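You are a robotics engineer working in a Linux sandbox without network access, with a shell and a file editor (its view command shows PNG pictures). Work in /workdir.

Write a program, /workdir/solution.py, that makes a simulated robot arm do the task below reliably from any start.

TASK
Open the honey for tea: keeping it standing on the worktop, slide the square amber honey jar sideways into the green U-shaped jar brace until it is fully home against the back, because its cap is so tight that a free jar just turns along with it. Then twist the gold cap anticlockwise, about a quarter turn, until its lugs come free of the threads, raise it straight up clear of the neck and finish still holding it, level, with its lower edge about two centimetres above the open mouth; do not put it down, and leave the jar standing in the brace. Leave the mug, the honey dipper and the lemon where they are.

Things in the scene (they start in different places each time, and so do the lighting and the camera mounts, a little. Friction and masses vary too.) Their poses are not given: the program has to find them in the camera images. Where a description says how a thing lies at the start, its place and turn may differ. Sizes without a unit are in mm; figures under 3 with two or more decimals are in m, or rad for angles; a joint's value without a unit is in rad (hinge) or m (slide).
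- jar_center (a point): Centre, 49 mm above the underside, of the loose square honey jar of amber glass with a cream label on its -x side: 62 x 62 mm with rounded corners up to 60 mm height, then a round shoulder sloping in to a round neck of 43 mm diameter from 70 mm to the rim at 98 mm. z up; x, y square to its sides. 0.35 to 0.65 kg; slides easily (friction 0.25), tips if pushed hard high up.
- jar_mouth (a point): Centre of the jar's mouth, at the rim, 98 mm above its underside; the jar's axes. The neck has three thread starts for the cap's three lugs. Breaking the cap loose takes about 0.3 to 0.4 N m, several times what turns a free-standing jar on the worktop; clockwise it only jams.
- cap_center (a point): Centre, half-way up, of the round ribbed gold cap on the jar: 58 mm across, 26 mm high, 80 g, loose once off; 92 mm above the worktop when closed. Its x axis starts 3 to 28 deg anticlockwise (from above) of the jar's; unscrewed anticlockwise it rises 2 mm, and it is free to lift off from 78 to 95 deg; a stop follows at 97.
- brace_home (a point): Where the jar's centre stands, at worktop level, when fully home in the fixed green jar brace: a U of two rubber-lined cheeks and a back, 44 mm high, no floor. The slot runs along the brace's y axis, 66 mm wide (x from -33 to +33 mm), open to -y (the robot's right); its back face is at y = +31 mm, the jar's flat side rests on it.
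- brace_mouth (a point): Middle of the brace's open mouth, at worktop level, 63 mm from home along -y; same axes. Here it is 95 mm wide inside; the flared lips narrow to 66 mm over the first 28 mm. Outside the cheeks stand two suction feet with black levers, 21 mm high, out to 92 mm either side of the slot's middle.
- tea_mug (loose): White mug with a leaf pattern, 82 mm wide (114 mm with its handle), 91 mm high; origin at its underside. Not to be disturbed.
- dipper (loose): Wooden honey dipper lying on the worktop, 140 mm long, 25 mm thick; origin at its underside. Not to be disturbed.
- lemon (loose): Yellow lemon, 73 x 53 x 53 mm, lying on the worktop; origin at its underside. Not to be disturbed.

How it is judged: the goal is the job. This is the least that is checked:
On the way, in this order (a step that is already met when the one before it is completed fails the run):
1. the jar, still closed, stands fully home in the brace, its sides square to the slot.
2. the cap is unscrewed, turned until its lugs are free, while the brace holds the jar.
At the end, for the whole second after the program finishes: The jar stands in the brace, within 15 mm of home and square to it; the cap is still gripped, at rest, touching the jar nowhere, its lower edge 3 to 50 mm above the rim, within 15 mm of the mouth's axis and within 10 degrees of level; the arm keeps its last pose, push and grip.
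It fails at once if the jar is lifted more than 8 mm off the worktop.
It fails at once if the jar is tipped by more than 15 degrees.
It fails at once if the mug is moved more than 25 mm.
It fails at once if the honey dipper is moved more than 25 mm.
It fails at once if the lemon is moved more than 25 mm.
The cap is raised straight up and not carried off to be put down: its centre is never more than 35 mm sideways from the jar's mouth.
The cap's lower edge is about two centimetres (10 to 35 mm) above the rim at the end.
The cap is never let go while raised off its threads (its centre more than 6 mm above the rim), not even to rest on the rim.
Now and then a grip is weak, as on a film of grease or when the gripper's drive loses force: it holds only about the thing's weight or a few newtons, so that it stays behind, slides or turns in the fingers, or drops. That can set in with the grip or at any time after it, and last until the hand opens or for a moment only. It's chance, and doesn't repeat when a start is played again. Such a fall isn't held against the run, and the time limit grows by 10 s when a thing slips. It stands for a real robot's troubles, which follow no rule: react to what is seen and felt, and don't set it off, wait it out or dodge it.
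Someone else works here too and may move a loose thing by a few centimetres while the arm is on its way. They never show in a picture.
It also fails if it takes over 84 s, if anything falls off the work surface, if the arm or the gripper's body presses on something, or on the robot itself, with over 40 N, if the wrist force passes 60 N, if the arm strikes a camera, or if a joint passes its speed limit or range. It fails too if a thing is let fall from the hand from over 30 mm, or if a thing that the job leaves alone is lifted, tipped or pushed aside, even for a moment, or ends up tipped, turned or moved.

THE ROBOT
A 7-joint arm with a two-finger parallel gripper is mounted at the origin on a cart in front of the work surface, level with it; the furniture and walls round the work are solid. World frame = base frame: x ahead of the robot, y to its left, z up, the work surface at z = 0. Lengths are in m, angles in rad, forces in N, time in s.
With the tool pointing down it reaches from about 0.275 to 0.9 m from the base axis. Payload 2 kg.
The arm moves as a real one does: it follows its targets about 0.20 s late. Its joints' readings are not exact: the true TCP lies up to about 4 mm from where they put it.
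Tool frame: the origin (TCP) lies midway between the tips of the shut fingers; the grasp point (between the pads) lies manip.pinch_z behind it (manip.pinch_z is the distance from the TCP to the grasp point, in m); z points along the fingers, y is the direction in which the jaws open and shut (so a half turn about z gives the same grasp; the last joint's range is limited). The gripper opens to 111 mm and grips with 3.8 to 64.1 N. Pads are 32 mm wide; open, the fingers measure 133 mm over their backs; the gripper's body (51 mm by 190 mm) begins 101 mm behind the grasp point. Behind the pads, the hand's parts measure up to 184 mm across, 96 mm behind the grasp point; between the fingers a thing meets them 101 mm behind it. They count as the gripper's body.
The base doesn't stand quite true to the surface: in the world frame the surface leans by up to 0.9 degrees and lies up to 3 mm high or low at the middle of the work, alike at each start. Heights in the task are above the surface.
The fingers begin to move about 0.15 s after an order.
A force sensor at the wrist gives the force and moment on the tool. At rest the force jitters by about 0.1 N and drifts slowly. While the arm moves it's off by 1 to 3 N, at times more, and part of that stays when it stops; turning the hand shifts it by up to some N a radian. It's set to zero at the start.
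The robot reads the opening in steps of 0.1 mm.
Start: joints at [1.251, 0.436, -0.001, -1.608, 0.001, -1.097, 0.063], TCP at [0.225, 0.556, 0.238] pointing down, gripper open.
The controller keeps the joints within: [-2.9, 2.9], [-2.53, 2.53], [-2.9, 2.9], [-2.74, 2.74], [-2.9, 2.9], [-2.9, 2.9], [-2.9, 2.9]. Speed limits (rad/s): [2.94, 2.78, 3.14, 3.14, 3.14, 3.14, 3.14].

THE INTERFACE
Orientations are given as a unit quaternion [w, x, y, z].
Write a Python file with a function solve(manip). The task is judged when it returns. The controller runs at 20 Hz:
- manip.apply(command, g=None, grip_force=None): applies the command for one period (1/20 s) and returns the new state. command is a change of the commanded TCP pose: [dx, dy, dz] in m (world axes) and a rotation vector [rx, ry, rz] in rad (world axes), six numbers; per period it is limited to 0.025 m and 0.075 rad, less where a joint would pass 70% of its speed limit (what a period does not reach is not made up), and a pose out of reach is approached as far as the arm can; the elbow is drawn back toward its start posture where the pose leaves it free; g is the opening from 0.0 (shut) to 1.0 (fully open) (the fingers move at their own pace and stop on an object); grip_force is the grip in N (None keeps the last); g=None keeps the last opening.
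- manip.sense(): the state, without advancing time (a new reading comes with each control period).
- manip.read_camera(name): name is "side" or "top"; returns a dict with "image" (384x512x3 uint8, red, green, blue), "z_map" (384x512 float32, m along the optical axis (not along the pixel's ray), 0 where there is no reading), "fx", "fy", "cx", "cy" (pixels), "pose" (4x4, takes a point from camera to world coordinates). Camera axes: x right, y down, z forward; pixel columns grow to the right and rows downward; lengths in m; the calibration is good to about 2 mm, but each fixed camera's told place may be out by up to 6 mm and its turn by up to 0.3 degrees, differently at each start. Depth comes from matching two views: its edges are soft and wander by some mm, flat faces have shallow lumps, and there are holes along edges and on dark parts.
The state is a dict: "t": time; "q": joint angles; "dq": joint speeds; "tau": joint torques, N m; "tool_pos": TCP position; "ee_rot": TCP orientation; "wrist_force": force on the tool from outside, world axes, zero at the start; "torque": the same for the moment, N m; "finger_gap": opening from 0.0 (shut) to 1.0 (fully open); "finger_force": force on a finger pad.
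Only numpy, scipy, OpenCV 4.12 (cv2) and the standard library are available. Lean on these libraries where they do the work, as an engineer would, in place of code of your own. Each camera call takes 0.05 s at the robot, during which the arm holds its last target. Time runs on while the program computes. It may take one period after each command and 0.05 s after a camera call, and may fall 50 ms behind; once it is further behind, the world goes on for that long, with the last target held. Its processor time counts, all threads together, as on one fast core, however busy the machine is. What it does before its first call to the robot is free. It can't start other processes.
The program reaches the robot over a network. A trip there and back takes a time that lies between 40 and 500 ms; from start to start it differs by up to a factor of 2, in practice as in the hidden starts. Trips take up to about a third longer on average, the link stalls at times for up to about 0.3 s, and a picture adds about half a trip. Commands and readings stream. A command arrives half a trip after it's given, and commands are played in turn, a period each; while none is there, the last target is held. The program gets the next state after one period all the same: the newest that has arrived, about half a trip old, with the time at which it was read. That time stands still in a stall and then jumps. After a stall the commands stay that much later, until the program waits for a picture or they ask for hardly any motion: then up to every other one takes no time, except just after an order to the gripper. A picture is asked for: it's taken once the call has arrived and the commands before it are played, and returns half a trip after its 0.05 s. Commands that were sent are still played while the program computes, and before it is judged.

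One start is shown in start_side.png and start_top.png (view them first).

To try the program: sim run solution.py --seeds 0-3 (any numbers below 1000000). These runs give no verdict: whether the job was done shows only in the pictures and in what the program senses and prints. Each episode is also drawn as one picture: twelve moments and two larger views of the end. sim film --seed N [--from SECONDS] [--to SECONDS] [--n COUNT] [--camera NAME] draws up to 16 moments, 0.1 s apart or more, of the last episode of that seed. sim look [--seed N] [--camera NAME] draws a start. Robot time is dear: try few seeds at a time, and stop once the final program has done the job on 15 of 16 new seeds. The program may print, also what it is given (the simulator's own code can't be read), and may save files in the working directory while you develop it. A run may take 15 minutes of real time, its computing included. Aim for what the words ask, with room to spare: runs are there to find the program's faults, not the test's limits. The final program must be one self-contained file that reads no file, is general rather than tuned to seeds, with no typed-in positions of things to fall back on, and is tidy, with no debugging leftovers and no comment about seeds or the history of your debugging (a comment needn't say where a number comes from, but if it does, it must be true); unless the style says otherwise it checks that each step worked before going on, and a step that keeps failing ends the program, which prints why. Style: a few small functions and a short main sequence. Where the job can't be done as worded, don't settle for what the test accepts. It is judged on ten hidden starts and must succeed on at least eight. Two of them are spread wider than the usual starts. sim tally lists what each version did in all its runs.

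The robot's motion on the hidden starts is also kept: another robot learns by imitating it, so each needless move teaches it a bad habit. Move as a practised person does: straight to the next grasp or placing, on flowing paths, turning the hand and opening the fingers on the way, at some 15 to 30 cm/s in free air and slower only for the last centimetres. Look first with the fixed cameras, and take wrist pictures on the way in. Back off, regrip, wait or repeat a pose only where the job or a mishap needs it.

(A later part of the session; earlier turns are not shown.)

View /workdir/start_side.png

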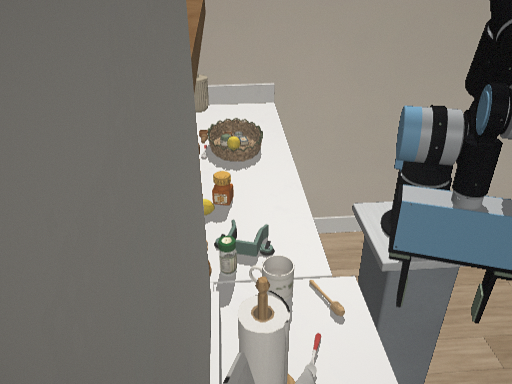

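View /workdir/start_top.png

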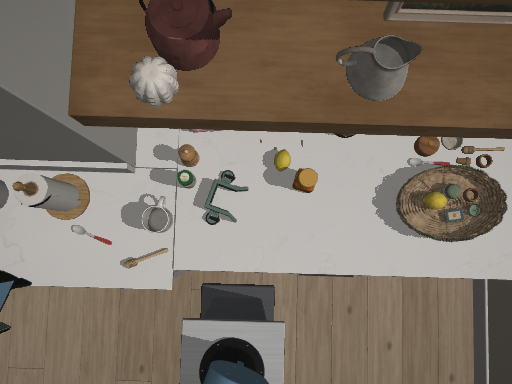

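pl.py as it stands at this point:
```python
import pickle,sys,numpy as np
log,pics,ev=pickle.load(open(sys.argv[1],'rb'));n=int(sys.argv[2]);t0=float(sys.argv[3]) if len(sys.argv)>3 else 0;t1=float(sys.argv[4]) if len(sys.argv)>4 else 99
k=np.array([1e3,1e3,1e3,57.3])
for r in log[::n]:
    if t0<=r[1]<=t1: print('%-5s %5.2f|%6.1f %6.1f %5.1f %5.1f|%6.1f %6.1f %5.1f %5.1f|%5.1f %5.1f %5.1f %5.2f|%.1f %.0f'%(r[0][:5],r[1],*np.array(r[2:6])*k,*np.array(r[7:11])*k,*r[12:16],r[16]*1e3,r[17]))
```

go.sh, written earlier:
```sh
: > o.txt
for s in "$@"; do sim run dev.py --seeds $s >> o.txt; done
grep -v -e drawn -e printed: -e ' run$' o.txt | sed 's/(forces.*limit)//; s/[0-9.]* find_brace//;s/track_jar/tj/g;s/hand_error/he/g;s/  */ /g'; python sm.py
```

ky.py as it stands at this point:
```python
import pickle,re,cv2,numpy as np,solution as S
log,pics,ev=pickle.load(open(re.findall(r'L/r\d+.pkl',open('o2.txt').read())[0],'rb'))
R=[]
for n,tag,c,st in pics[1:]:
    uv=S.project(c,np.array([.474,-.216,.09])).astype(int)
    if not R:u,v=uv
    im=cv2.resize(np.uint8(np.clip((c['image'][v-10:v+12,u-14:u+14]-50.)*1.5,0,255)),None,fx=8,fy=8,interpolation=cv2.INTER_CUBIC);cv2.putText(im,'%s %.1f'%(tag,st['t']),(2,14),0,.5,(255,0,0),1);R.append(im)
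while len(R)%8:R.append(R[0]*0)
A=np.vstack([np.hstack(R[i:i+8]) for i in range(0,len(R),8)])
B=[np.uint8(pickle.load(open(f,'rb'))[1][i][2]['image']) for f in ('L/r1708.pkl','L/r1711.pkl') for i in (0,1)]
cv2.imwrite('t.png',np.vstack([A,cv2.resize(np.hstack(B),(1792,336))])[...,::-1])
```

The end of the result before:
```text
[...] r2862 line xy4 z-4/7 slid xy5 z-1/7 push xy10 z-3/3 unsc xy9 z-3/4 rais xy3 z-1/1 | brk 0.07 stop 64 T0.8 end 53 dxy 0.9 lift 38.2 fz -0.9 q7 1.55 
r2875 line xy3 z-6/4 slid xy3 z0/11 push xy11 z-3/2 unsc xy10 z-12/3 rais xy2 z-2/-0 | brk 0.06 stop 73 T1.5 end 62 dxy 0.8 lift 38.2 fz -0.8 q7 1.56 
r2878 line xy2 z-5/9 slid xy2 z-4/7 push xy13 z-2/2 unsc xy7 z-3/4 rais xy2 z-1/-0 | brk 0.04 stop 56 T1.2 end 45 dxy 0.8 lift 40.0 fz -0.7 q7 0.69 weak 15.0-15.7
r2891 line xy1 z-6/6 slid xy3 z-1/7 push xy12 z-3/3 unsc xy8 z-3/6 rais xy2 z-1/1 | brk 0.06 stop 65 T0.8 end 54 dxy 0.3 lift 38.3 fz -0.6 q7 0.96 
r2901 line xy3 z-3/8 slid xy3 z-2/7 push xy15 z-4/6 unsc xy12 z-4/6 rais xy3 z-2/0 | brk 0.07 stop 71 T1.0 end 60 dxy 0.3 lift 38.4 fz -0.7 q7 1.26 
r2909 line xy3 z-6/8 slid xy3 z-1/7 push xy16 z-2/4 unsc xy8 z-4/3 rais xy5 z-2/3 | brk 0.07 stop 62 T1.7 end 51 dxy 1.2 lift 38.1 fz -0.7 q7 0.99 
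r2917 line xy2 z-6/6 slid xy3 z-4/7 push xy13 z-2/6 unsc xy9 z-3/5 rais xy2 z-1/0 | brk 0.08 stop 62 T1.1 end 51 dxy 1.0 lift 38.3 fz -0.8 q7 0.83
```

```bash
cd /workdir; python pl.py L/r2829.pkl 1 17.7 19.4; cat > fin.py <<'E'
import pickle,re,cv2,numpy as np,solution as S
R=[]
for f in re.findall(r'L/r\d+.pkl',open('o.txt').read()):
    log,pics,ev=pickle.load(open(f,'rb'));n,tag,c,st=pics[-1]
    u,v=S.project(c,np.r_[st['tool_pos'][:2],.08]).astype(int)
    im=cv2.resize(c['image'][v-36:v+40,u-30:u+30],None,fx=4,fy=4,interpolation=cv2.INTER_CUBIC);cv2.putText(im,f[3:-4],(2,14),0,.5,(255,0,0),1);R.append(im)
while len(R)%8:R.append(R[0]*0)
cv2.imwrite('t.png',np.vstack([np.hstack(R[i:i+8]) for i in range(0,len(R),8)])[...,::-1])
E
python fin.py; sim film --seed 47 --from 3 --to 16 --n 16
```

View /workdir/t.png

```text
unscr 17.70| 493.3  -78.4  93.0  73.5| 493.7  -78.7  94.0  64.2|  0.7   0.0  -0.2 -0.00|57.7 40
unscr 17.75| 493.3  -78.3  93.0  74.3| 493.7  -78.5  94.0  65.3|  0.3   1.3  -0.1  0.03|57.7 40
unscr 17.78| 493.3  -78.2  93.0  75.1| 493.6  -78.4  94.0  66.0|  0.0   0.5  -0.1  0.06|57.7 40
unscr 17.85| 493.3  -78.2  93.0  75.9| 493.5  -78.4  93.9  67.3| -0.0   0.0  -0.1  0.06|57.7 40
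unscr 17.88| 493.3  -78.2  93.0  76.7| 493.5  -78.4  93.9  67.9| -0.1  -0.1   0.1  0.05|57.7 40
unscr 17.92| 493.3  -78.1  93.0  77.5| 493.5  -78.4  93.9  68.5|  0.0  -0.3   0.3  0.06|57.7 40
unscr 17.99| 493.3  -78.1  93.0  78.3| 493.6  -78.5  94.0  69.8|  0.7  -1.7   0.3  0.20|57.7 40
unscr 18.04| 493.3  -78.1  93.0  79.1| 493.5  -78.6  94.0  70.6| -0.7  -3.3   0.5  0.27|57.7 40
unscr 18.10| 493.2  -78.1  93.0  79.9| 493.3  -78.8  93.9  71.6| -1.3  -4.6   1.8  0.36|57.7 40
unscr 18.14| 493.2  -78.2  93.0  79.8| 493.2  -78.8  93.9  72.2| -1.2  -4.7   2.5  0.53|57.7 40
unscr 18.18| 493.2  -78.2  93.0  79.3| 493.2  -78.9  93.9  72.8| -1.6  -4.9   3.0  0.71|57.7 40
unscr 18.24| 493.1  -78.3  93.0  78.1| 493.1  -78.9  93.9  73.7| -1.7  -5.5   3.6  0.99|57.7 40
unscr 18.30| 493.1  -78.4  93.0  76.4| 493.1  -78.9  93.9  74.5| -1.8  -6.3   3.4  1.33|57.7 40
unscr 18.35| 493.1  -78.5  93.0  74.3| 493.0  -78.9  93.9  75.2| -1.8  -6.4   3.5  1.66|57.7 40
unscr 18.39| 493.0  -78.6  93.0  72.0| 493.0  -79.0  93.9  75.8| -1.9  -6.2   3.6  1.96|57.7 40
unscr 18.44| 493.0  -78.7  93.1  69.8| 492.8  -79.0  93.8  76.6| -3.7  -4.1   3.0  1.85|57.7 40
unscr 18.48| 492.9  -78.7  93.1  67.5| 492.3  -78.9  93.7  77.3| -2.6  -5.8   2.9  1.72|57.7 40
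unscr 18.54| 492.8  -78.8  93.1  65.3| 491.9  -78.9  93.7  78.1| -7.2  -3.7  -1.3  1.23|57.7 40
unscr 18.58| 492.7  -78.8  93.0  63.4| 491.3  -78.8  93.5  78.6| -1.4  -7.0  -5.9  0.79|57.7 40
unscr 18.58| 492.6  -78.9  93.0  61.9| 491.3  -78.8  93.5  78.6| -1.4  -7.0  -5.9  0.79|57.7 40
unscr 18.69| 492.6  -79.0  92.9  61.0| 491.2  -79.0  93.5  78.3|  0.2  -7.3 -12.1  0.50|57.7 40
unscr 18.75| 492.6  -79.2  92.9  60.6| 491.2  -79.1  93.5  77.2|  0.7  -6.3 -12.4  0.34|57.7 40
unscr 18.79| 492.6  -79.3  92.8  60.6| 491.3  -79.0  93.5  76.1|  0.7  -5.4 -11.8  0.17|57.7 40
raise 18.82| 492.6  -79.4  93.0  60.6| 491.4  -78.9  93.6  75.1| -0.1  -4.2  -8.7  0.16|57.7 40
raise 18.89| 492.6  -79.5  93.8  60.6| 492.0  -78.5  93.8  72.6| -0.3  -0.9   1.0  0.18|57.7 40
raise 18.95| 492.6  -79.5  95.0  60.6| 492.6  -78.2  94.1  70.4| -0.2  -1.8  -1.5  0.04|57.7 40
raise 19.00| 492.6  -79.5  96.4  60.6| 493.0  -78.1  94.2  68.4|  0.8  -0.4  -1.4  0.01|57.7 40
raise 19.03| 492.6  -79.5  97.3  60.6| 493.1  -78.0  94.3  67.1|  1.2  -0.8  -1.3  0.00|57.7 40
raise 19.09| 492.6  -79.5  97.7  60.6| 493.4  -78.0  94.4  65.2|  1.3  -0.9  -0.7  0.00|57.7 40
raise 19.13| 492.6  -79.5  97.8  60.6| 493.4  -78.1  94.3  64.0|  1.4  -1.1  -0.8 -0.00|57.7 40
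raise 19.20| 492.7  -79.5  97.8  60.6| 493.5  -78.1  94.2  62.7|  1.4  -1.2  -0.7  0.00|57.7 40
raise 19.25| 492.7  -79.6  97.8  60.6| 493.4  -78.2  94.1  62.0|  1.4  -1.3  -1.0 -0.00|57.7 40
raise 19.29| 492.7  -79.6  97.8  60.6| 493.2  -78.4  94.1  61.6|  1.3  -1.0  -1.1 -0.00|57.7 40
raise 19.35| 492.7  -79.6  97.8  60.6| 492.9  -78.5  94.4  61.2|  1.1  -0.9  -1.1  0.00|57.7 40
raise 19.40| 492.7  -79.6  97.8  60.6| 492.6  -78.7  94.7  60.9|  1.0  -0.7  -1.4 -0.01|57.7 40
picture: /workdir/pics/part_0_47.png
```

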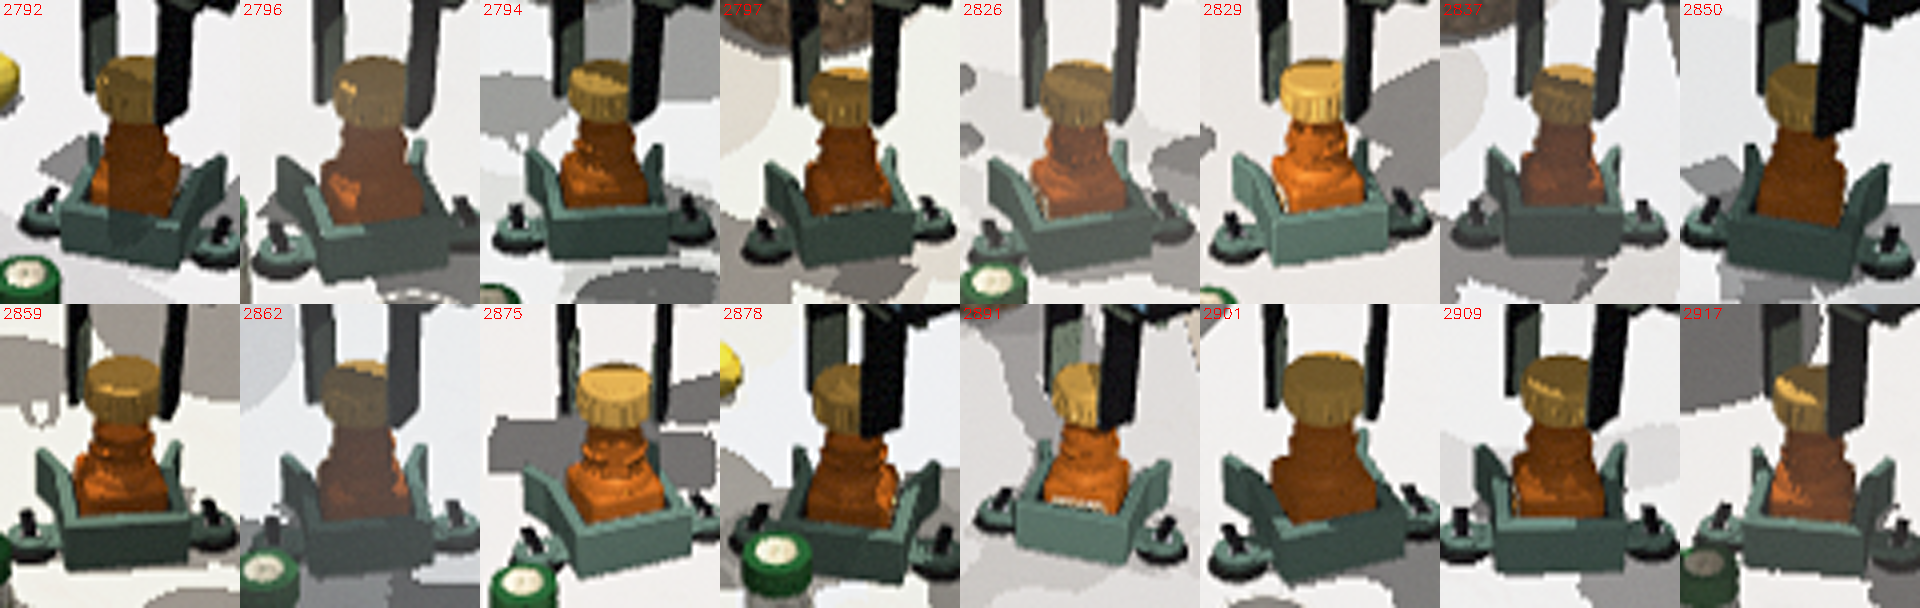

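```bash
cd /workdir && cat -n solution.py
```

```bash
cd /workdir && cat mkdev.py go.sh sm.py ed.py fin.py; sim tally
```

View /workdir/pics/part_0_47.png

```text
     1	"""Open the honey jar: slide it into the brace by its sides, shift up to the cap, unscrew and raise it.
     2	
     3	Poses of things are (x, y, yaw). The hand's pose is (x, y, z, yaw, lean) of a point between the
     4	pads; the jaws lie along y at yaw 0, and lean tips the wrist back about the jaws' axis.
     5	"""
     6	import cv2
     7	import numpy as np
     8	from scipy.optimize import least_squares
     9	from scipy.spatial import KDTree
    10	from scipy.spatial.transform import Rotation
    11	
    12	DT = 0.05
    13	DEG = np.pi / 180
    14	TRIES = 4
    15	
    16	JAR_WIDTH, CAP_WIDTH = 0.062, 0.058
    17	HOVER_Z, CAP_Z, BODY_Z = 0.145, 0.092, 0.050    # heights of the hand
    18	PUSH_Z = 0.069          # fingertips above the brace's walls but still against the glass
    19	THREAD_RISE = 0.002
    20	CAP_LIFT = 0.039        # from closed to the lower edge 20 mm above the rim
    21	HANDOVER = -0.036       # along the slot from home: where the leading finger must leave the slot
    22	ENTRY = -0.110          # and where the jar is lined up before the lips
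    23	SIGHT_BIAS = 0.0045     # there the side camera places the held jar this much too far away, as touch shows
    24	
    25	FULL_GAP = 0.111
    26	FINGER = (0.032, 0.011)     # width and thickness
    27	TIP_DEPTH = 0.016           # from the hand's point to the fingertips
    28	SENSOR_ARM = 0.22           # from the wrist sensor to the pads
    29	WRIST_ARM = 0.35            # from the wrist joint to the pads
    30	GRIP = 40.0
    31	PLAY = 0.010                # how much wider than a thing the fingers open to shift their grip
    32	
    33	GIVE = np.array([0.0005, 0.0005, 0.0003])   # m/s per N at which the hand gives way along x, y, z
    34	SLACK = np.array([0.5, 0.5, 1.0])           # forces too small to give way to
    35	MOST = np.array([15, 15, 5])                # and beyond which it gives no faster
    36	PRESS = np.array([0, 0, 1.5])               # keeps the jar on the worktop
    37	LEVEL, UPRIGHT = np.diag([1, 1, 0]), np.diag([0, 0, 1])
    38	
    39	
    40	class Mishap(Exception):
    41	    """A step did not work."""
    42	
    43	
    44	def check(ok, why):
    45	    if not ok:
    46	        raise Mishap(why)
    47	
    48	
    49	# ------------------------------------------------------------------ shapes
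    50	
    51	def turned(xy, yaw):
    52	    c, s = np.cos(yaw), np.sin(yaw)
    53	    return np.asarray(xy) @ np.array([[c, s], [-s, c]])
    54	
    55	
    56	def placed(points, pose):
    57	    return np.c_[turned(points[:, :2], pose[2]) + pose[:2], points[:, 2]]
    58	
    59	
    60	def squared(angle, least=-45 * DEG):
    61	    """The angle modulo a quarter turn, counted from least."""
    62	    return (angle - least) % (90 * DEG) + least
    63	
    64	
    65	def lofted(*levels):
    66	    """Points of a convex solid; each level is a rounded square (half width, corner radius, z)."""
    67	    angles = (np.arange(20) + 0.5) * 18 * DEG
    68	    unit = np.c_[np.cos(angles), np.sin(angles)]
    69	    return np.vstack([np.c_[r * unit + (half - r) * np.sign(unit), np.full(20, z)] for half, r, z in levels])
    70	
    71	
    72	# What the cameras see of the jar and of the brace's green walls, in mm.
    73	BODY = lofted((27.5, 8.5, 0), (31, 8.5, 3.5), (31, 8.5, 52), (28.5, 28.5, 60)) / 1000
    74	NECK = lofted((21.5, 21.5, 60), (21.5, 21.5, 98)) / 1000
    75	CAP = lofted((29, 29, 79), (29, 29, 101), (25, 25, 105)) / 1000
    76	JAR = [BODY, NECK, CAP]
    77	CHEEK = [(35.5, 43.8), (46.3, 43.8), (46.3, -32), (35.5, -32)]
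    78	LIP = [(35.5, -32), (43.6, -27.8), (57.9, -60.1), (49.8, -64.3)]
    79	BACK = [(0, 33), (46.3, 33), (46.3, 43.8), (0, 43.8)]
    80	BRACE_TOP = [np.array([(side * x, y, 44) for x, y in face for side in sides]) / 1000
    81	             for face, sides in [(CHEEK, [1]), (CHEEK, [-1]), (LIP, [1]), (LIP, [-1]), (BACK, [1, -1])]]
    82	BRACE = [np.vstack([face, face * (1, 1, 0)]) for face in BRACE_TOP]
    83	
    84	
    85	# ------------------------------------------------------------------ fitting outlines to pictures
    86	
    87	def project(cam, points):
    88	    p = (points - cam["pose"][:3, 3]) @ cam["pose"][:3, :3]
    89	    return p[..., :2] / p[..., 2:] * (cam["fx"], cam["fy"]) + (cam["cx"], cam["cy"])
    90	
    91	
    92	def rays(cam, pixels):
    93	    xy = (pixels - (cam["cx"], cam["cy"])) / (cam["fx"], cam["fy"])
    94	    return xy @ cam["pose"][:3, :2].T + cam["pose"][:3, 2]
    95	
    96	
    97	def pixel_grid(low, high):
    98	    return np.dstack(np.meshgrid(*map(np.arange, low, high)))
    99	
   100	
   101	def sample(image, pixels):
   102	    return cv2.remap(image, np.float32(pixels), None, cv2.INTER_LINEAR, borderMode=cv2.BORDER_REPLICATE)
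   103	
   104	
   105	def blobs(mask, least):
   106	    """The connected parts of a mask that have at least so many pixels, largest first."""
   107	    _, labels, stats, _ = cv2.connectedComponentsWithStats(np.uint8(mask))
   108	    area = stats[:, cv2.CC_STAT_AREA]
   109	    return [labels == i for i in np.argsort(-area) if i and area[i] >= least]
   110	
   111	
   112	def window(cam, solids, pose):
   113	    uv = project(cam, placed(np.vstack(solids), pose)).astype(int)
   114	    return pixel_grid(uv.min(0) - 3, uv.max(0) + 5)
   115	
   116	
   117	def outside(cam, solids, pose, pixels):
   118	    """How many pixels each pixel lies outside the outline of the convex solids (negative within)."""
   119	    distances = []
   120	    for solid in solids:
   121	        hull = cv2.convexHull(np.float32(project(cam, placed(solid, pose))))[:, 0]
   122	        normal = (np.roll(hull, -1, 0) - hull)[:, ::-1] * (1, -1)
   123	        normal /= np.linalg.norm(normal, axis=1, keepdims=True) + 1e-9
   124	        distances.append((pixels @ normal.T - (hull * normal).sum(1)).max(-1))
   125	    return np.min(distances, 0)
   126	
   127	
   128	def search(cam, pose, reach, *cues):
   129	    """Shift the pose, by up to reach pixels, to where each cue's score is high inside its solids and low around."""
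   130	    total = 0
   131	    for solids, score in cues:
   132	        grid = window(cam, solids, pose)
   133	        distance = outside(cam, solids, pose, grid)
   134	        template = np.float32(1.3 * (distance < 0) - 0.3 * (distance < 2))
   135	        area = sample(np.float32(score), pixel_grid(grid[0, 0] - reach, grid[-1, -1] + reach + 1))
   136	        total = total + cv2.matchTemplate(area, template, cv2.TM_CCORR)
   137	    middle, eye = placed(np.vstack(solids), pose).mean(0), cam["pose"][:3, 3]
   138	    ray = rays(cam, project(cam, middle) + cv2.minMaxLoc(total)[3] - reach)
   139	    return pose + np.r_[(eye + ray * (middle[2] - eye[2]) / ray[2] - middle)[:2], 0]
   140	
   141	
   142	def refine(cam, solids, pose, image, widths=(2.5, 1.6, 1.3), turning=True):
   143	    """Fit the outline to the image's edges in ever narrower bands; returns (misfit, pose)."""
   144	    unit = np.diag([0.003, 0.003, 0.08])[:3 if turning else 2]
   145	    for width in widths:
   146	        grid = window(cam, solids, pose)
   147	        distance = outside(cam, solids, pose, grid)
   148	        band = np.abs(distance) < width - 0.3
   149	        pixels, d, normal = grid[band], distance[band, None], np.dstack(np.gradient(distance)[::-1])[band]
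   150	        here, inner, outer = sample(image, [pixels, pixels - (width + d) * normal, pixels + (width - d) * normal])
   151	        contrast = np.linalg.norm(inner - outer, axis=1) + 1e-6
   152	        covered = np.clip(((here - outer) * (inner - outer)).sum(1) / contrast ** 2, 0, 1)
   153	        weight = np.minimum(contrast / 80, 1)
   154	
   155	        def misfit(x):
   156	            expected = 0.5 - outside(cam, solids, pose + (x - 1) @ unit, pixels) / width
   157	            return weight * (np.clip(expected, 0, 1) - covered)
   158	
   159	        fit = least_squares(misfit, np.ones(len(unit)), diff_step=0.02, loss="cauchy", f_scale=0.25,
   160	                            max_nfev=5, xtol=0.01)
   161	        pose = pose + (fit.x - 1) @ unit
   162	    return np.linalg.norm(fit.fun) / np.linalg.norm(weight), pose
   163	
   164	
   165	# ------------------------------------------------------------------ finding things
   166	
   167	def picture(manip, name, shift=(0, 0), focus=None):
   168	    """A camera reading, its told place shifted, with world points and white-balanced colours.
   169	
   170	    Glare is taken off around the thing at focus, whose darkest parts count as black.
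   171	    """
   172	    cam = dict(manip.read_camera(name), state=manip.sense())
   173	    cam["pose"] = np.array(cam["pose"])
   174	    cam["pose"][:2, 3] += shift
   175	    cam["image"] = np.float32(cam["image"])
   176	    depth = cam["z_map"]
   177	    cam["points"] = cam["pose"][:3, 3] + rays(cam, pixel_grid((0, 0), depth.shape[::-1])) * depth[..., None]
   178	    rgb = cam["image"] / np.median(cam["image"][np.abs(cam["points"][..., 2]) < 0.025][::16], 0)
   179	    if focus is not None:
   180	        middle = project(cam, np.r_[focus[:2], CAP_Z]).astype(int)
   181	        black = np.percentile(sample(rgb, pixel_grid(middle - 30, middle + 30)).min(2), 1)
   182	        rgb = np.maximum(rgb - black, 0) / (1 - black)
   183	    cam["rgb"] = cv2.split(np.float32(200 * rgb))
   184	    return cam
   185	
   186	
   187	def find_brace(top):
   188	    r, g, _ = top["rgb"]
   189	    green = (g - r) / (g + 15)
   190	    mask = cv2.morphologyEx(np.uint8(green > 0.055), cv2.MORPH_CLOSE, np.ones((3, 3)))
   191	    fits = []
   192	    for blob in blobs(mask & (np.abs(top["points"][..., 2] - 0.025) < 0.045), 150)[:3]:
   193	        xy = top["points"][blob][:, :2]
   194	        feet = np.linalg.eigh(np.cov(xy.T))[1][:, 1]
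   195	        pose = search(top, np.r_[xy.mean(0), np.arctan(feet[1] / feet[0])], 10, (BRACE_TOP, np.clip(green, 0, 0.1)))
   196	        fits.append(refine(top, BRACE_TOP, pose, 4 * np.dstack([g - r] * 3), (1.8, 1.8, 1.4, 1.3)))
   197	    misfit, brace = min(fits, key=lambda fit: fit[0], default=(1, None))
   198	    check(misfit < 0.27, "the brace is not to be seen")
   199	    return brace
   200	
   201	
   202	def find_jar(top, brace):
   203	    """The jar is the warm-coloured thing of its height and outline on the brace's open side."""
   204	    r, _, b = top["rgb"]
   205	    warm = np.clip((r - b) / (r + 30) - 0.16, -0.05, 0.05)
   206	    fits = []
   207	    for blob in blobs((r - b > 25) & (np.abs(top["points"][..., 2] - 0.105) < 0.025), 120):
   208	        xy = np.median(top["points"][blob], 0)[:2]
   209	        if turned(xy - brace[:2], -brace[2])[1] < 0.02 and np.linalg.norm(xy) < 0.85:
   210	            for yaw in np.arange(0, 90, 18) * DEG:
   211	                pose = search(top, np.r_[xy, yaw], 4, (JAR, warm))
   212	                fits.append(refine(top, JAR, pose, top["image"], (2.5, 1.8)))
   213	    misfit, jar = min(fits, key=lambda fit: fit[0], default=(1, None))
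   214	    check(misfit < 0.33, "the jar is not to be seen")
   215	    return refine(top, JAR, jar, top["image"], (1.5, 1.3))[1]
   216	
   217	
   218	def colour_score(side, mask):
   219	    """1 on the mask, 0 where the black hand or the green brace may hide it, -1 elsewhere."""
   220	    r, g, _ = side["rgb"]
   221	    return np.float32(np.where((r < 25) | (g > r + 4), 0, np.where(mask, 1, -1)))
   222	
   223	
   224	def gold(side):
   225	    r, g, b = side["rgb"]
   226	    return colour_score(side, (r - b > 0.42 * r) & (g - b > 0.55 * (r - b)))
   227	
   228	
   229	def amber(side):
   230	    """The jar's glass, with the hole that the label makes closed."""
   231	    r, g, _ = side["rgb"]
   232	    glass = np.uint8(r - g > 0.28 * r + 5)
   233	    return colour_score(side, cv2.morphologyEx(glass, cv2.MORPH_CLOSE, np.ones((1, 19))))
   234	
   235	
   236	def track_jar(side, jar, reach, turns=()):
   237	    """Find the jar in the side camera near the given pose; its yaw is fitted only if turns to try are given."""
   238	    start = search(side, jar, reach, ([CAP], gold(side)), ([BODY], amber(side)))
   239	    fits = [refine(side, JAR, start + (0, 0, turn * DEG), side["image"], turning=bool(turns)) for turn in turns or [0]]
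   240	    misfit, pose = min(fits, key=lambda fit: fit[0])
   241	    check(misfit < 0.4, "the side camera does not show the jar")
   242	    return pose
   243	
   244	
   245	def across_sight(side, xy):
   246	    """The level direction at xy that the side camera measures best."""
   247	    sight = side["pose"][:2, 3] - xy
   248	    return turned(sight / np.linalg.norm(sight), -90 * DEG)
   249	
   250	
   251	def hand_error(side):
   252	    """How far, across the line of sight, the near finger is seen from where the joints put it."""
   253	    state = side["state"]
   254	    tool = Rotation.from_quat(state["ee_rot"], scalar_first=True)
   255	    jaw = tool.apply([0, (state["finger_gap"] * FULL_GAP + FINGER[1]) / 2, 0])
   256	    tip = state["tool_pos"] + jaw * np.sign(jaw @ (side["pose"][:3, 3] - state["tool_pos"]))
   257	    box = [(x * FINGER[0], y * FINGER[1], z) for x in (-0.5, 0.5) for y in (-0.5, 0.5) for z in (0, -0.045)]
   258	    finger, told = [tool.apply(box) + (0, 0, tip[2])], np.r_[tip[:2], 0]
   259	    dark = np.maximum(35 - side["rgb"][0], -25)
   260	    seen = refine(side, finger, search(side, told, 8, (finger, dark)), np.dstack([dark] * 3), turning=False)[1]
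   261	    across = across_sight(side, tip[:2])
   262	    return across * ((seen - told)[:2] @ across)
   263	
   264	
   265	def cap_lift(side, brace):
   266	    """How far the cap is seen above its closed place on the jar in the brace."""
   267	    lifts = np.arange(-0.006, 0.07, 0.001)
   268	    grid = window(side, [CAP + (0, 0, lifts[0]), CAP + (0, 0, lifts[-1])], brace)
   269	    score = sample(gold(side), grid)
   270	    totals = [(score * np.clip(0.5 - outside(side, [CAP + (0, 0, z)], brace, grid), 0, 1)).sum() for z in lifts]
   271	    check(max(totals) > 40, "the cap is not to be seen over the jar")
   272	    return lifts[np.argmax(totals)]
   273	
   274	
   275	class Scene:
   276	    """What the cameras have shown, in the top camera's coordinates.
   277	
   278	    The side camera's place is corrected so that it agrees, once at the jar and once at the brace.
   279	    """
   280	
   281	    def __init__(self, manip):
   282	        top = picture(manip, "top")
   283	        self.brace = find_brace(top)
   284	        self.survey(top)
   285	        side = picture(manip, "side", focus=self.jar)
   286	        self.shift_at_jar = (self.jar - track_jar(side, self.jar, 10))[:2]
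   287	        guess = self.brace - np.r_[self.shift_at_jar, 0]
   288	        seen = refine(side, BRACE, guess, side["image"], (3, 2.5, 1.6, 1.3), turning=False)[1]
   289	        self.shift_at_brace = (self.brace - seen)[:2]
< truncated lines 290-353 >
...L_GAP
   354	
   355	    def spans(self, width):
   356	        return abs(self.gap() - width) < 0.003
   357	
   358	    def holds(self, width):
   359	        return self.spans(width) and self.state["finger_force"] > 0.6 * GRIP
   360	
   361	    def step(self, pose, gap=None):
   362	        tool = Rotation.from_euler("ZYX", [pose[3], -pose[4], np.pi])
   363	        tcp = pose[:3] + tool.apply([0, 0, TIP_DEPTH])
   364	        command = np.r_[tcp - self.tcp, (tool * self.tool.inv()).as_rotvec()]
   365	        self.state = self.manip.apply(command, None if gap is None else gap / FULL_GAP, GRIP)
   366	        self.pose, self.tcp, self.tool = np.array(pose), tcp, tool
   367	
   368	    def follow(self, path, give=np.zeros((3, 3)), want=0.0, until=None):
   369	        """Run a path, giving way toward the wanted force in the directions that give projects on.
   370	
   371	        Returns True if it was cut short because until() held.
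   372	        """
   373	        offset = np.zeros(5)
   374	        for pose in path:
   375	            excess = self.force() - want
   376	            offset[:3] += DT * GIVE * (give @ (np.clip(excess, -MOST, MOST) - np.clip(excess, -SLACK, SLACK)))
   377	            self.step(pose + offset)
   378	            check(not self.needs_grip or self.holds(CAP_WIDTH), "the grip on the cap gave way")
   379	            if until and until():
   380	                return True
   381	        return False
   382	
   383	    def move(self, waypoints, speeds, spins=1.0, blend=0.5, **how):
   384	        return self.follow(timed([self.pose, *waypoints], speeds, spins, blend), **how)
   385	
   386	    def wait(self, seconds, **how):
   387	        return self.follow([self.pose] * round(seconds / DT), **how)
   388	
   389	    def open(self, gap):
   390	        self.needs_grip = False
   391	        self.step(self.pose, gap)
   392	        check(self.wait(1.5, until=lambda: self.gap() > gap - 0.003), "the fingers do not open")
   393	        self.zero()
   394	
   395	    def grip(self, width):
   396	        """Close on a thing, once more if the first grip is weak."""
   397	        for _ in range(2):
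   398	            self.step(self.pose, 0.0)
   399	            if self.wait(1.2, until=lambda: self.holds(width)):
   400	                self.wait(0.1)
   401	            if self.holds(width):
   402	                return
   403	            check(self.spans(width), f"the fingers closed to {self.gap() * 1000:.0f} mm")
   404	            self.open(width + PLAY)
   405	        raise Mishap("the grip stays weak")
   406	
   407	
   408	# ------------------------------------------------------------------ bringing the jar into the brace
   409	
   410	def plan_grasp(scene, yaw_now):
   411	    """The hand's pose over the jar and its opening: room for the fingers, little turning, clear of the shelf."""
   412	    x, y, jar_yaw = scene.jar
   413	    bearing = max(np.arctan2(-y, x), 0)
   414	    overreach = max(x + 0.115 * np.sin(bearing) + 0.045 * np.cos(bearing) + 0.02 - scene.shelf_x, 0)
   415	    options = []
   416	    for turn in squared(jar_yaw - scene.brace[2], 0) - np.array([0, 90 * DEG]):
   417	        yaw = scene.brace[2] + turn
   418	        lean = overreach / WRIST_ARM / max(np.cos(yaw), 0.1)
   419	        for gap in (0.100, 0.086):
   420	            backs = [(u, side * (gap / 2 + FINGER[1])) for u in np.linspace(-0.5, 0.5, 5) * FINGER[0] for side in (-1, 1)]
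   421	            room = scene.clearance(turned(backs, yaw) + (x, y), 0.018).min()
   422	            cost = abs(turn) + 0.1 * abs(yaw - yaw_now) - 200 * room - 40 * gap + 30 * max(lean - 12 * DEG, 0)
   423	            options.append((cost, np.array([x, y, HOVER_Z, yaw, min(lean, 12 * DEG)]), gap))
   424	    return min(options, key=lambda option: option[0])[1:]
   425	
   426	
   427	def take_jar(hand, scene):
   428	    """Come over the jar, see whether it is still there and how the fingers line up, and grip its sides."""
   429	    over, gap = plan_grasp(scene, hand.pose[3])
   430	    hand.step(hand.pose, gap)
   431	    hand.move([over], 0.30, blend=0.7)
   432	    side = picture(hand.manip, "side", scene.shift_at_jar, scene.jar)
   433	    hand.zero()
   434	    if np.linalg.norm(track_jar(side, scene.jar, 24) - scene.jar) > 0.008:
   435	        scene.jar = track_jar(side, scene.jar, 24, turns=(0, -22, 22, 45))
   436	        over, gap = plan_grasp(scene, hand.pose[3])
   437	        hand.step(hand.pose, gap)
   438	    over[:2] -= hand_error(side)
   439	    path = [np.r_[over[:2], z, over[3:]] for z in (HOVER_Z - 0.008, BODY_Z + 0.03, BODY_Z)]
   440	    if hand.move(path, [0.15, 0.13, 0.06], blend=0.4, until=lambda: hand.force()[2] > 6):
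   441	        hand.move([over], 0.25, blend=0.1)
   442	        raise Mishap("a finger landed on something")
   443	    hand.grip(JAR_WIDTH)
   444	
   445	
   446	def route(scene):
   447	    """A short curve from the jar to the entry that ends along the slot and keeps clear of things."""
   448	    inward = turned([0, 1], scene.brace[2])
   449	    start, end = scene.jar[:2], scene.brace[:2] + ENTRY * inward
   450	    low, high = np.minimum(start, end) - 0.09, np.maximum(start, end) + 0.09
   451	    controls = (low + (high - low) * pixel_grid((0, 0), (25, 25)) / 24).reshape(-1, 1, 2)
   452	    u = np.linspace(0, 1, 16)[:, None]
   453	    curves = (1 - u) ** 2 * start + 2 * u * (1 - u) * controls + u ** 2 * end
   454	    steps = np.diff(curves, axis=1)
   455	    lengths = np.linalg.norm(steps, axis=2) + 1e-9
   456	    crowding = 0.075 - scene.clearance(curves, 0.075)
   457	    askew = 1 - steps[:, -1] @ inward / lengths[:, -1]
   458	    return curves[np.argmin(lengths.sum(1) + 0.03 * askew + 40 * (crowding ** 2).sum(1))]
   459	
   460	
   461	def resistance(hand):
   462	    """The level force on the hand beyond the drag of the jar on the worktop."""
   463	    force = hand.force()
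   464	    return np.linalg.norm(force[:2]) - max(0.3 * force[2] + 2.0, 0)
   465	
   466	
   467	def line_up(hand, scene):
   468	    """Slide the jar to the entry, squaring it on the way, and see where it is there.
   469	
   470	    Returns the hand's xy that would put the jar at home, and how far across the slot the jar is off centre.
   471	    """
   472	    curve = route(scene)
   473	    turn = np.outer(np.linspace(0, 1, len(curve)), [0, scene.brace[2] - hand.pose[3], 0])
   474	    blocked = hand.move(hand.pose + np.c_[curve - curve[0], turn], 0.18, blend=0.6, give=UPRIGHT,
   475	                        want=PRESS, until=lambda: resistance(hand) > 8)
   476	    check(not blocked, "the jar ran into something")
   477	    if not hand.holds(JAR_WIDTH):
   478	        hand.open(JAR_WIDTH + PLAY)
   479	        hand.grip(JAR_WIDTH)
   480	    hand.wait(0.1)
   481	    side = picture(hand.manip, "side", scene.shift_at_brace, curve[-1])
   482	    jar = track_jar(side, np.r_[curve[-1], scene.brace[2]], 10)
   483	    across = across_sight(side, jar[:2])
   484	    offset = jar[:2] + SIGHT_BIAS * turned(across, 90 * DEG) - hand.measured(side["state"])[:2]
   485	    off_centre = (offset - hand_error(side)) @ across
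   486	    check(hand.spans(JAR_WIDTH) and abs(off_centre) < 0.018 and np.linalg.norm(offset) < 0.03,
   487	          "the jar slipped in the fingers")
   488	    return scene.brace[:2] - offset, off_centre
   489	
   490	
   491	def along_slot(scene, home, distance, z, lean=0.0):
   492	    return np.r_[home + turned([0, distance], scene.brace[2]), z, scene.brace[2], lean]
   493	
   494	
   495	def slot_axes(scene):
   496	    """The direction into the slot, and the projection that gives way across it and in height."""
   497	    inward = np.r_[turned([0, 1], scene.brace[2]), 0]
   498	    return inward, np.eye(3) - np.outer(inward, inward)
   499	
   500	
   501	def slide_in(hand, scene, home):
   502	    """Slide the jar between the cheeks; if a corner catches, ease back and away from that cheek."""
   503	    give, (z, _, lean) = slot_axes(scene)[1], hand.pose[2:]
   504	    for _ in range(TRIES):
   505	        path = [along_slot(scene, home, distance, z, lean) for distance in (-0.085, -0.068, HANDOVER)]
   506	        if not hand.move(path, [0.06, 0.06, 0.02], blend=0.4, give=give, want=PRESS,
   507	                         until=lambda: resistance(hand) > 6 or not hand.spans(JAR_WIDTH)):
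   508	            return
   509	        print("The jar catches; easing back.")
   510	        home = home - turned([0.002 * np.sign(hand.load()[3]), 0], scene.brace[2])
   511	        hand.move([along_slot(scene, home, -0.085, z, lean)], 0.2, blend=0.1)
   512	        hand.wait(0.3)
   513	        if not hand.holds(JAR_WIDTH):
   514	            break
   515	    hand.move([along_slot(scene, home, ENTRY, z, lean)], 0.08)
   516	    raise Mishap("the jar does not go into the slot")
   517	
   518	
   519	def look_again(hand, scene):
   520	    """Let go of the jar and move out of the top camera's way to find it anew."""
   521	    hand.open(0.086)
   522	    above = np.r_[hand.measured()[:2], HOVER_Z + 0.01, hand.pose[3:]]
   523	    aside = np.r_[0.40, max(scene.brace[1], 0) + 0.15, HOVER_Z + 0.04, 0, 0]
   524	    hand.move([above - (0, 0, 0.02, 0, 0), above, aside], [0.15, 0.15, 0.30])
   525	    scene.survey(picture(hand.manip, "top"))
   526	
   527	
   528	def bring_jar(hand, scene, again):
   529	    """Get the jar into the slot; returns the xy of the hand centred on the jar once that is home."""
   530	    if again:
   531	        look_again(hand, scene)
   532	    take_jar(hand, scene)
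   533	    home, off_centre = line_up(hand, scene)
   534	    slide_in(hand, scene, home)
   535	    return hand.pose[:2] + turned([off_centre, -HANDOVER], scene.brace[2])
   536	
   537	
   538	def push_home(hand, scene, home):
   539	    """Raise the open fingers over the brace and push with the rear one until the back is felt.
   540	
   541	    Returns the hand's pose at the cap.
   542	    """
   543	    inward, give = slot_axes(scene)
   544	    hand.open(JAR_WIDTH + PLAY)
   545	    start = (hand.pose[:2] - home) @ inward[:2]
   546	    marks = (start, max(start, PLAY / 2 - 0.007), PLAY / 2 + 0.018)
   547	    path = [along_slot(scene, home, distance, PUSH_Z) for distance in marks]
   548	    touched = hand.move(path, [0.09, 0.045, 0.007], blend=0.3, give=give @ LEVEL,
   549	                        until=lambda: -hand.force() @ inward > 4.5 + np.linalg.norm(give @ LEVEL @ hand.force()))
   550	    touch = (hand.measured()[:2] - home) @ inward[:2] - PLAY / 2
   551	    if not touched or touch < -0.016:
   552	        hand.move([along_slot(scene, home, touch - 0.004, PUSH_Z)], 0.06, blend=0.2)
   553	        raise Mishap("the jar sticks short of home" if touched else "the back of the brace is not felt")
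   554	    seat = along_slot(scene, home, touch, CAP_Z)
   555	    hand.move([along_slot(scene, home, touch, PUSH_Z + 0.002), seat], [0.06, 0.09], blend=0.3)
   556	    return seat
   557	
   558	
   559	# ------------------------------------------------------------------ opening it
   560	
   561	def unscrew(hand, scene, again):
   562	    """Turn the cap to its stop and back a little, to the middle of the range where its lugs are free."""
   563	    give, want = np.eye(3), PRESS - 2.0 * slot_axes(scene)[0]
   564	    start = hand.pose
   565	    path = [start + (0, 0, rise * THREAD_RISE, turn * DEG, 0) for rise, turn in ((0.8, 54), (1, 108))]
   566	
   567	    def at_stop():
   568	        return hand.load()[3] > (0.3 if hand.pose[3] > start[3] + 40 * DEG else 0.6)
   569	
   570	    stopped = hand.move(path, 0.1, np.array([22 if again else 55, 16]) * DEG, give=give, want=want, until=at_stop)
   571	    check(stopped, "the cap turned in the fingers")
   572	    free = np.r_[hand.pose[:3], hand.measured()[3] - 11 * DEG, 0]
   573	    hand.move([free], 0.1, 45 * DEG, 0.3, give=give, want=want)
   574	
   575	
   576	def raise_cap(hand, scene, lift):
   577	    """Raise the cap from the given lift; returns False if the first millimetres bring the jar along."""
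   578	    up = np.array([0, 0, 1, 0, 0])
   579	    hand.move([hand.pose + 0.005 * up], 0.03, blend=0.2, give=LEVEL)
   580	    hand.wait(0.45, give=LEVEL)
   581	    if hand.force()[2] < -2.8:
   582	        hand.move([hand.pose - 0.005 * up], 0.03, blend=0.2)
   583	        return False
   584	    hand.move([hand.pose + (CAP_LIFT - lift - 0.005) * up], 0.06, blend=0.4, give=LEVEL)
   585	    hand.wait(0.3)
   586	    check(seen_lift(hand, scene) > CAP_LIFT - 0.008, "the cap slid in the fingers")
   587	    hand.wait(DT)
   588	    return True
   589	
   590	
   591	def seen_lift(hand, scene):
   592	    return max(cap_lift(picture(hand.manip, "side", scene.shift_at_brace, scene.brace), scene.brace), THREAD_RISE)
   593	
   594	
   595	def let_go(hand, scene, seat, yaw):
   596	    """Set the cap back on its threads if it is still held, and open the fingers beside it; returns its lift."""
   597	    hand.needs_grip = False
   598	    hand.wait(0.3)
   599	    lift = seen_lift(hand, scene)
   600	    if hand.spans(CAP_WIDTH) and lift > 0.008:
   601	        hand.move([hand.pose - (0, 0, lift, 0, 0)], 0.02, give=LEVEL, until=lambda: hand.force()[2] > 5)
   602	        hand.wait(0.3)
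   603	        lift = seen_lift(hand, scene)
   604	    hand.open(0.085)
   605	    hand.move([np.r_[seat[:2], seat[2] + lift, yaw, 0]], 0.06)
   606	    return lift
   607	
   608	
   609	def open_jar(hand, scene, seat):
   610	    loose = False
   611	
   612	    def attempt(again):
   613	        nonlocal loose
   614	        lift = let_go(hand, scene, seat, hand.pose[3] if loose else seat[3]) if again else THREAD_RISE
   615	        hand.grip(CAP_WIDTH)
   616	        hand.needs_grip = True
   617	        if not loose:
   618	            unscrew(hand, scene, again)
   619	            loose = True
   620	        loose = raise_cap(hand, scene, lift)
   621	        check(loose, "the lugs still hold the jar")
   622	
   623	    retried(attempt)
   624	
   625	
   626	# ------------------------------------------------------------------ the job
   627	
   628	def retried(step):
   629	    """Run step(again) until it works, at most TRIES times."""
   630	    for attempt in range(1, TRIES):
   631	        try:
   632	            return step(attempt > 1)
   633	        except Mishap as mishap:
   634	            print(f"Trying again: {mishap}.")
   635	    return step(True)
   636	
   637	
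   638	def solve(manip):
   639	    hand = Hand(manip)
   640	    try:
   641	        scene = retried(lambda again: Scene(manip))
   642	        home = retried(lambda again: bring_jar(hand, scene, again))
   643	        seat = retried(lambda again: push_home(hand, scene, home))
   644	        open_jar(hand, scene, seat)
   645	        print("The jar is open and the cap is held above it.")
   646	    except Mishap as mishap:
   647	        print(f"Giving up: {mishap}.")
```

```text
import sys
extra=open(sys.argv[1]).read() if len(sys.argv)>1 else ''
open('dev.py','w').write(open('solution.py').read()+'''

import pickle,os,time
LOG=[];PICS=[];TAG=['start'];EV=[]
def _w(name,show=None):
    f=globals()[name]
    def g(*a,**k):
        if show is None: TAG[0]=name
        r=f(*a,**k)
        if show: EV.append('%.1f %s %s'%(LOG[-1][1] if LOG else 0,name,show(r,*a)))
        return r
    globals()[name]=g
K=np.array([1e3,1e3,57.3])
for n in 'take_jar line_up slide_in push_home look_again unscrew raise_cap let_go'.split(): _w(n)
_w('find_brace',lambda r,*a:(r*K).round(1)); _w('find_jar',lambda r,*a:(r*K).round(1))
_w('track_jar',lambda r,s,j,*a:(np.r_[(r-j)[:2],squared((r-j)[2])]*K).round(1))
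_w('plan_grasp',lambda r,*a:'%.0f %.1f %.0f'%(r[0][3]/DEG,r[0][4]/DEG,r[1]*1e3));_w('line_up',lambda r,h,s:(turned(r[0]-s.brace[:2],-s.brace[2])*1e3).round(1).tolist()+[round(float(r[1]*1e3),1)]);_w('push_home',lambda r,h,s,home:(turned(r[:2]-home,-s.brace[2])*1e3).round(1));_w('hand_error',lambda r,*a:(r*1e3).round(1)); _w('cap_lift',lambda r,*a:round(r*1e3,1))
_step=Hand.step
def step(self,pose,gap=None):
    _step(self,pose,gap);s=self.state
    LOG.append((TAG[0],s['t'],*self.pose,*self.measured(),*self.load(),self.gap(),s['finger_force'],*s['wrist_force'],*s['q']))
Hand.step=step
_pic=picture
class _Cam:
    def __init__(s,m):s.m=m
    def sense(s):return s.m.sense()
    def read_camera(s,n):s.c=s.m.read_camera(n);return s.c
def picture(manip,name,*a,**k):
    m=_Cam(manip);c=_pic(m,name,*a,**k);PICS.append((name,TAG[0],dict(m.c,pose=c['pose'],state=c['state']),c['state']));return c
_solve=solve
def solve(manip):
    try:_solve(manip)
    finally:
        print(' | '.join(EV));f='L/r%d.pkl'%os.getpid();print(f)
        pickle.dump((LOG,PICS,EV),open('/workdir/'+f,'wb'))
'''+extra)
: > o.txt
for s in "$@"; do sim run dev.py --seeds $s >> o.txt; done
grep -v -e drawn -e printed: -e ' run$' o.txt | sed 's/(forces.*limit)//; s/[0-9.]* find_brace//;s/track_jar/tj/g;s/hand_error/he/g;s/  */ /g'; python sm.py
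import pickle,sys,numpy as np,re
for f in re.findall(r'L/r\d+.pkl',open('o.txt').read()):
    log,pics,ev=pickle.load(open(f,'rb'));o=f[2:-4]
    T=np.array([r[0] for r in log]);A=np.array([r[1:] for r in log])
    for t in ('line_up','slide_in','push_home','unscrew','raise_cap'):
        a=A[T==t]
        if len(a):o+=' %s xy%.0f z%.0f/%.0f'%(t[:4],np.hypot(a[:,11],a[:,12]).max(),a[:,13].min(),a[:,13].max())
    a=A[T=='unscrew']
    if len(a):
        i=np.argmax((a[:,14]>.3)&(a[:,9]-a[0,9]>.6));o+=' | brk %.2f stop %.0f T%.1f end %.0f dxy %.1f'%(a[a[:,9]-a[0,9]<.5,14].max(),(a[i,9]-a[0,9])*57.3,a[:,14].max(),(A[-1,9]-a[0,9])*57.3,np.linalg.norm(a[-1,1:3]-a[0,1:3])*1e3)
        o+=' lift %.1f fz %.1f q7 %.2f'%((A[-1,8]-a[0,8])*1e3,A[-1,13],np.abs(A[:,-1]).max())
    w=A[(A[:,16]>1)&(A[:,16]<20)&(abs(A[:,15]-.06)<.004),0]
    print(o,'weak %.1f-%.1f'%(w[0],w[-1]) if len(w)>4 else '')
s=open('solution.py').read()
def rep(a,b,n=1):
    global s
    assert s.count(a)==n,(a,s.count(a))
    s=s.replace(a,b)
def between(a,b,new):
    global s
    i=s.index(a);j=s.index(b,i) if b else len(s)
    s=s[:i]+new+s[j:]
def save(): open('solution.py','w').write(s)
import pickle,re,cv2,numpy as np,solution as S
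R=[]
for f in re.findall(r'L/r\d+.pkl',open('o.txt').read()):
    log,pics,ev=pickle.load(open(f,'rb'));n,tag,c,st=pics[-1]
    u,v=S.project(c,np.r_[st['tool_pos'][:2],.08]).astype(int)
    im=cv2.resize(c['image'][v-36:v+40,u-30:u+30],None,fx=4,fy=4,interpolation=cv2.INTER_CUBIC);cv2.putText(im,f[3:-4],(2,14),0,.5,(255,0,0),1);R.append(im)
while len(R)%8:R.append(R[0]*0)
cv2.imwrite('t.png',np.vstack([np.hstack(R[i:i+8]) for i in range(0,len(R),8)])[...,::-1])
versions 1-2: 11 runs
version 3, dev.py: 2 runs, on seeds 0-1; peak wrist force 15 N, highest fall 0 mm, largest shift of a thing to be left alone 0 mm
version 4, dev.py: 1 runs, on seeds 1; peak wrist force 57 N, highest fall 0 mm, largest shift of a thing to be left alone 0 mm
version 5, dev.py: 1 runs, on seeds 4; peak wrist force 3 N, highest fall 0 mm, largest shift of a thing to be left alone 0 mm
version 6, dev.py: 1 runs, on seeds 2; peak wrist force 11 N, highest fall 0 mm, largest shift of a thing to be left alone 0 mm
version 7, dev.py: 3 runs, on seeds 0-2; peak wrist force 16 N, highest fall 0 mm, largest shift of a thing to be left alone 0 mm
version 8, dev.py: 8 runs, on seeds 10-17; peak wrist force 65 N, highest fall 0 mm, largest shift of a thing to be left alone 0 mm
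version 9, dev.py: 1 runs, on seeds 11; peak wrist force 7 N, highest fall 0 mm, largest shift of a thing to be left alone 0 mm
version 10, dev.py: 1 runs, on seeds 11; peak wrist force 10 N, highest fall 0 mm, largest shift of a thing to be left alone 0 mm
version 11, dev.py: 4 runs, on seeds 10-11,15,17; peak wrist force 37 N, highest fall 0 mm, largest shift of a thing to be left alone 0 mm
version 12, cap.py: 40 runs, on seeds 100-139; peak wrist force 0 N, highest fall 0 mm, largest shift of a thing to be left alone 0 mm
version 13, dev.py: 12 runs, on seeds 20-31; peak wrist force 23 N, highest fall 0 mm, largest shift of a thing to be left alone 0 mm
version 14, dev.py: 16 runs, on seeds 40-55; peak wrist force 14 N, highest fall 0 mm, largest shift of a thing to be left alone 0 mm
The program as it stands hasn't run.
```

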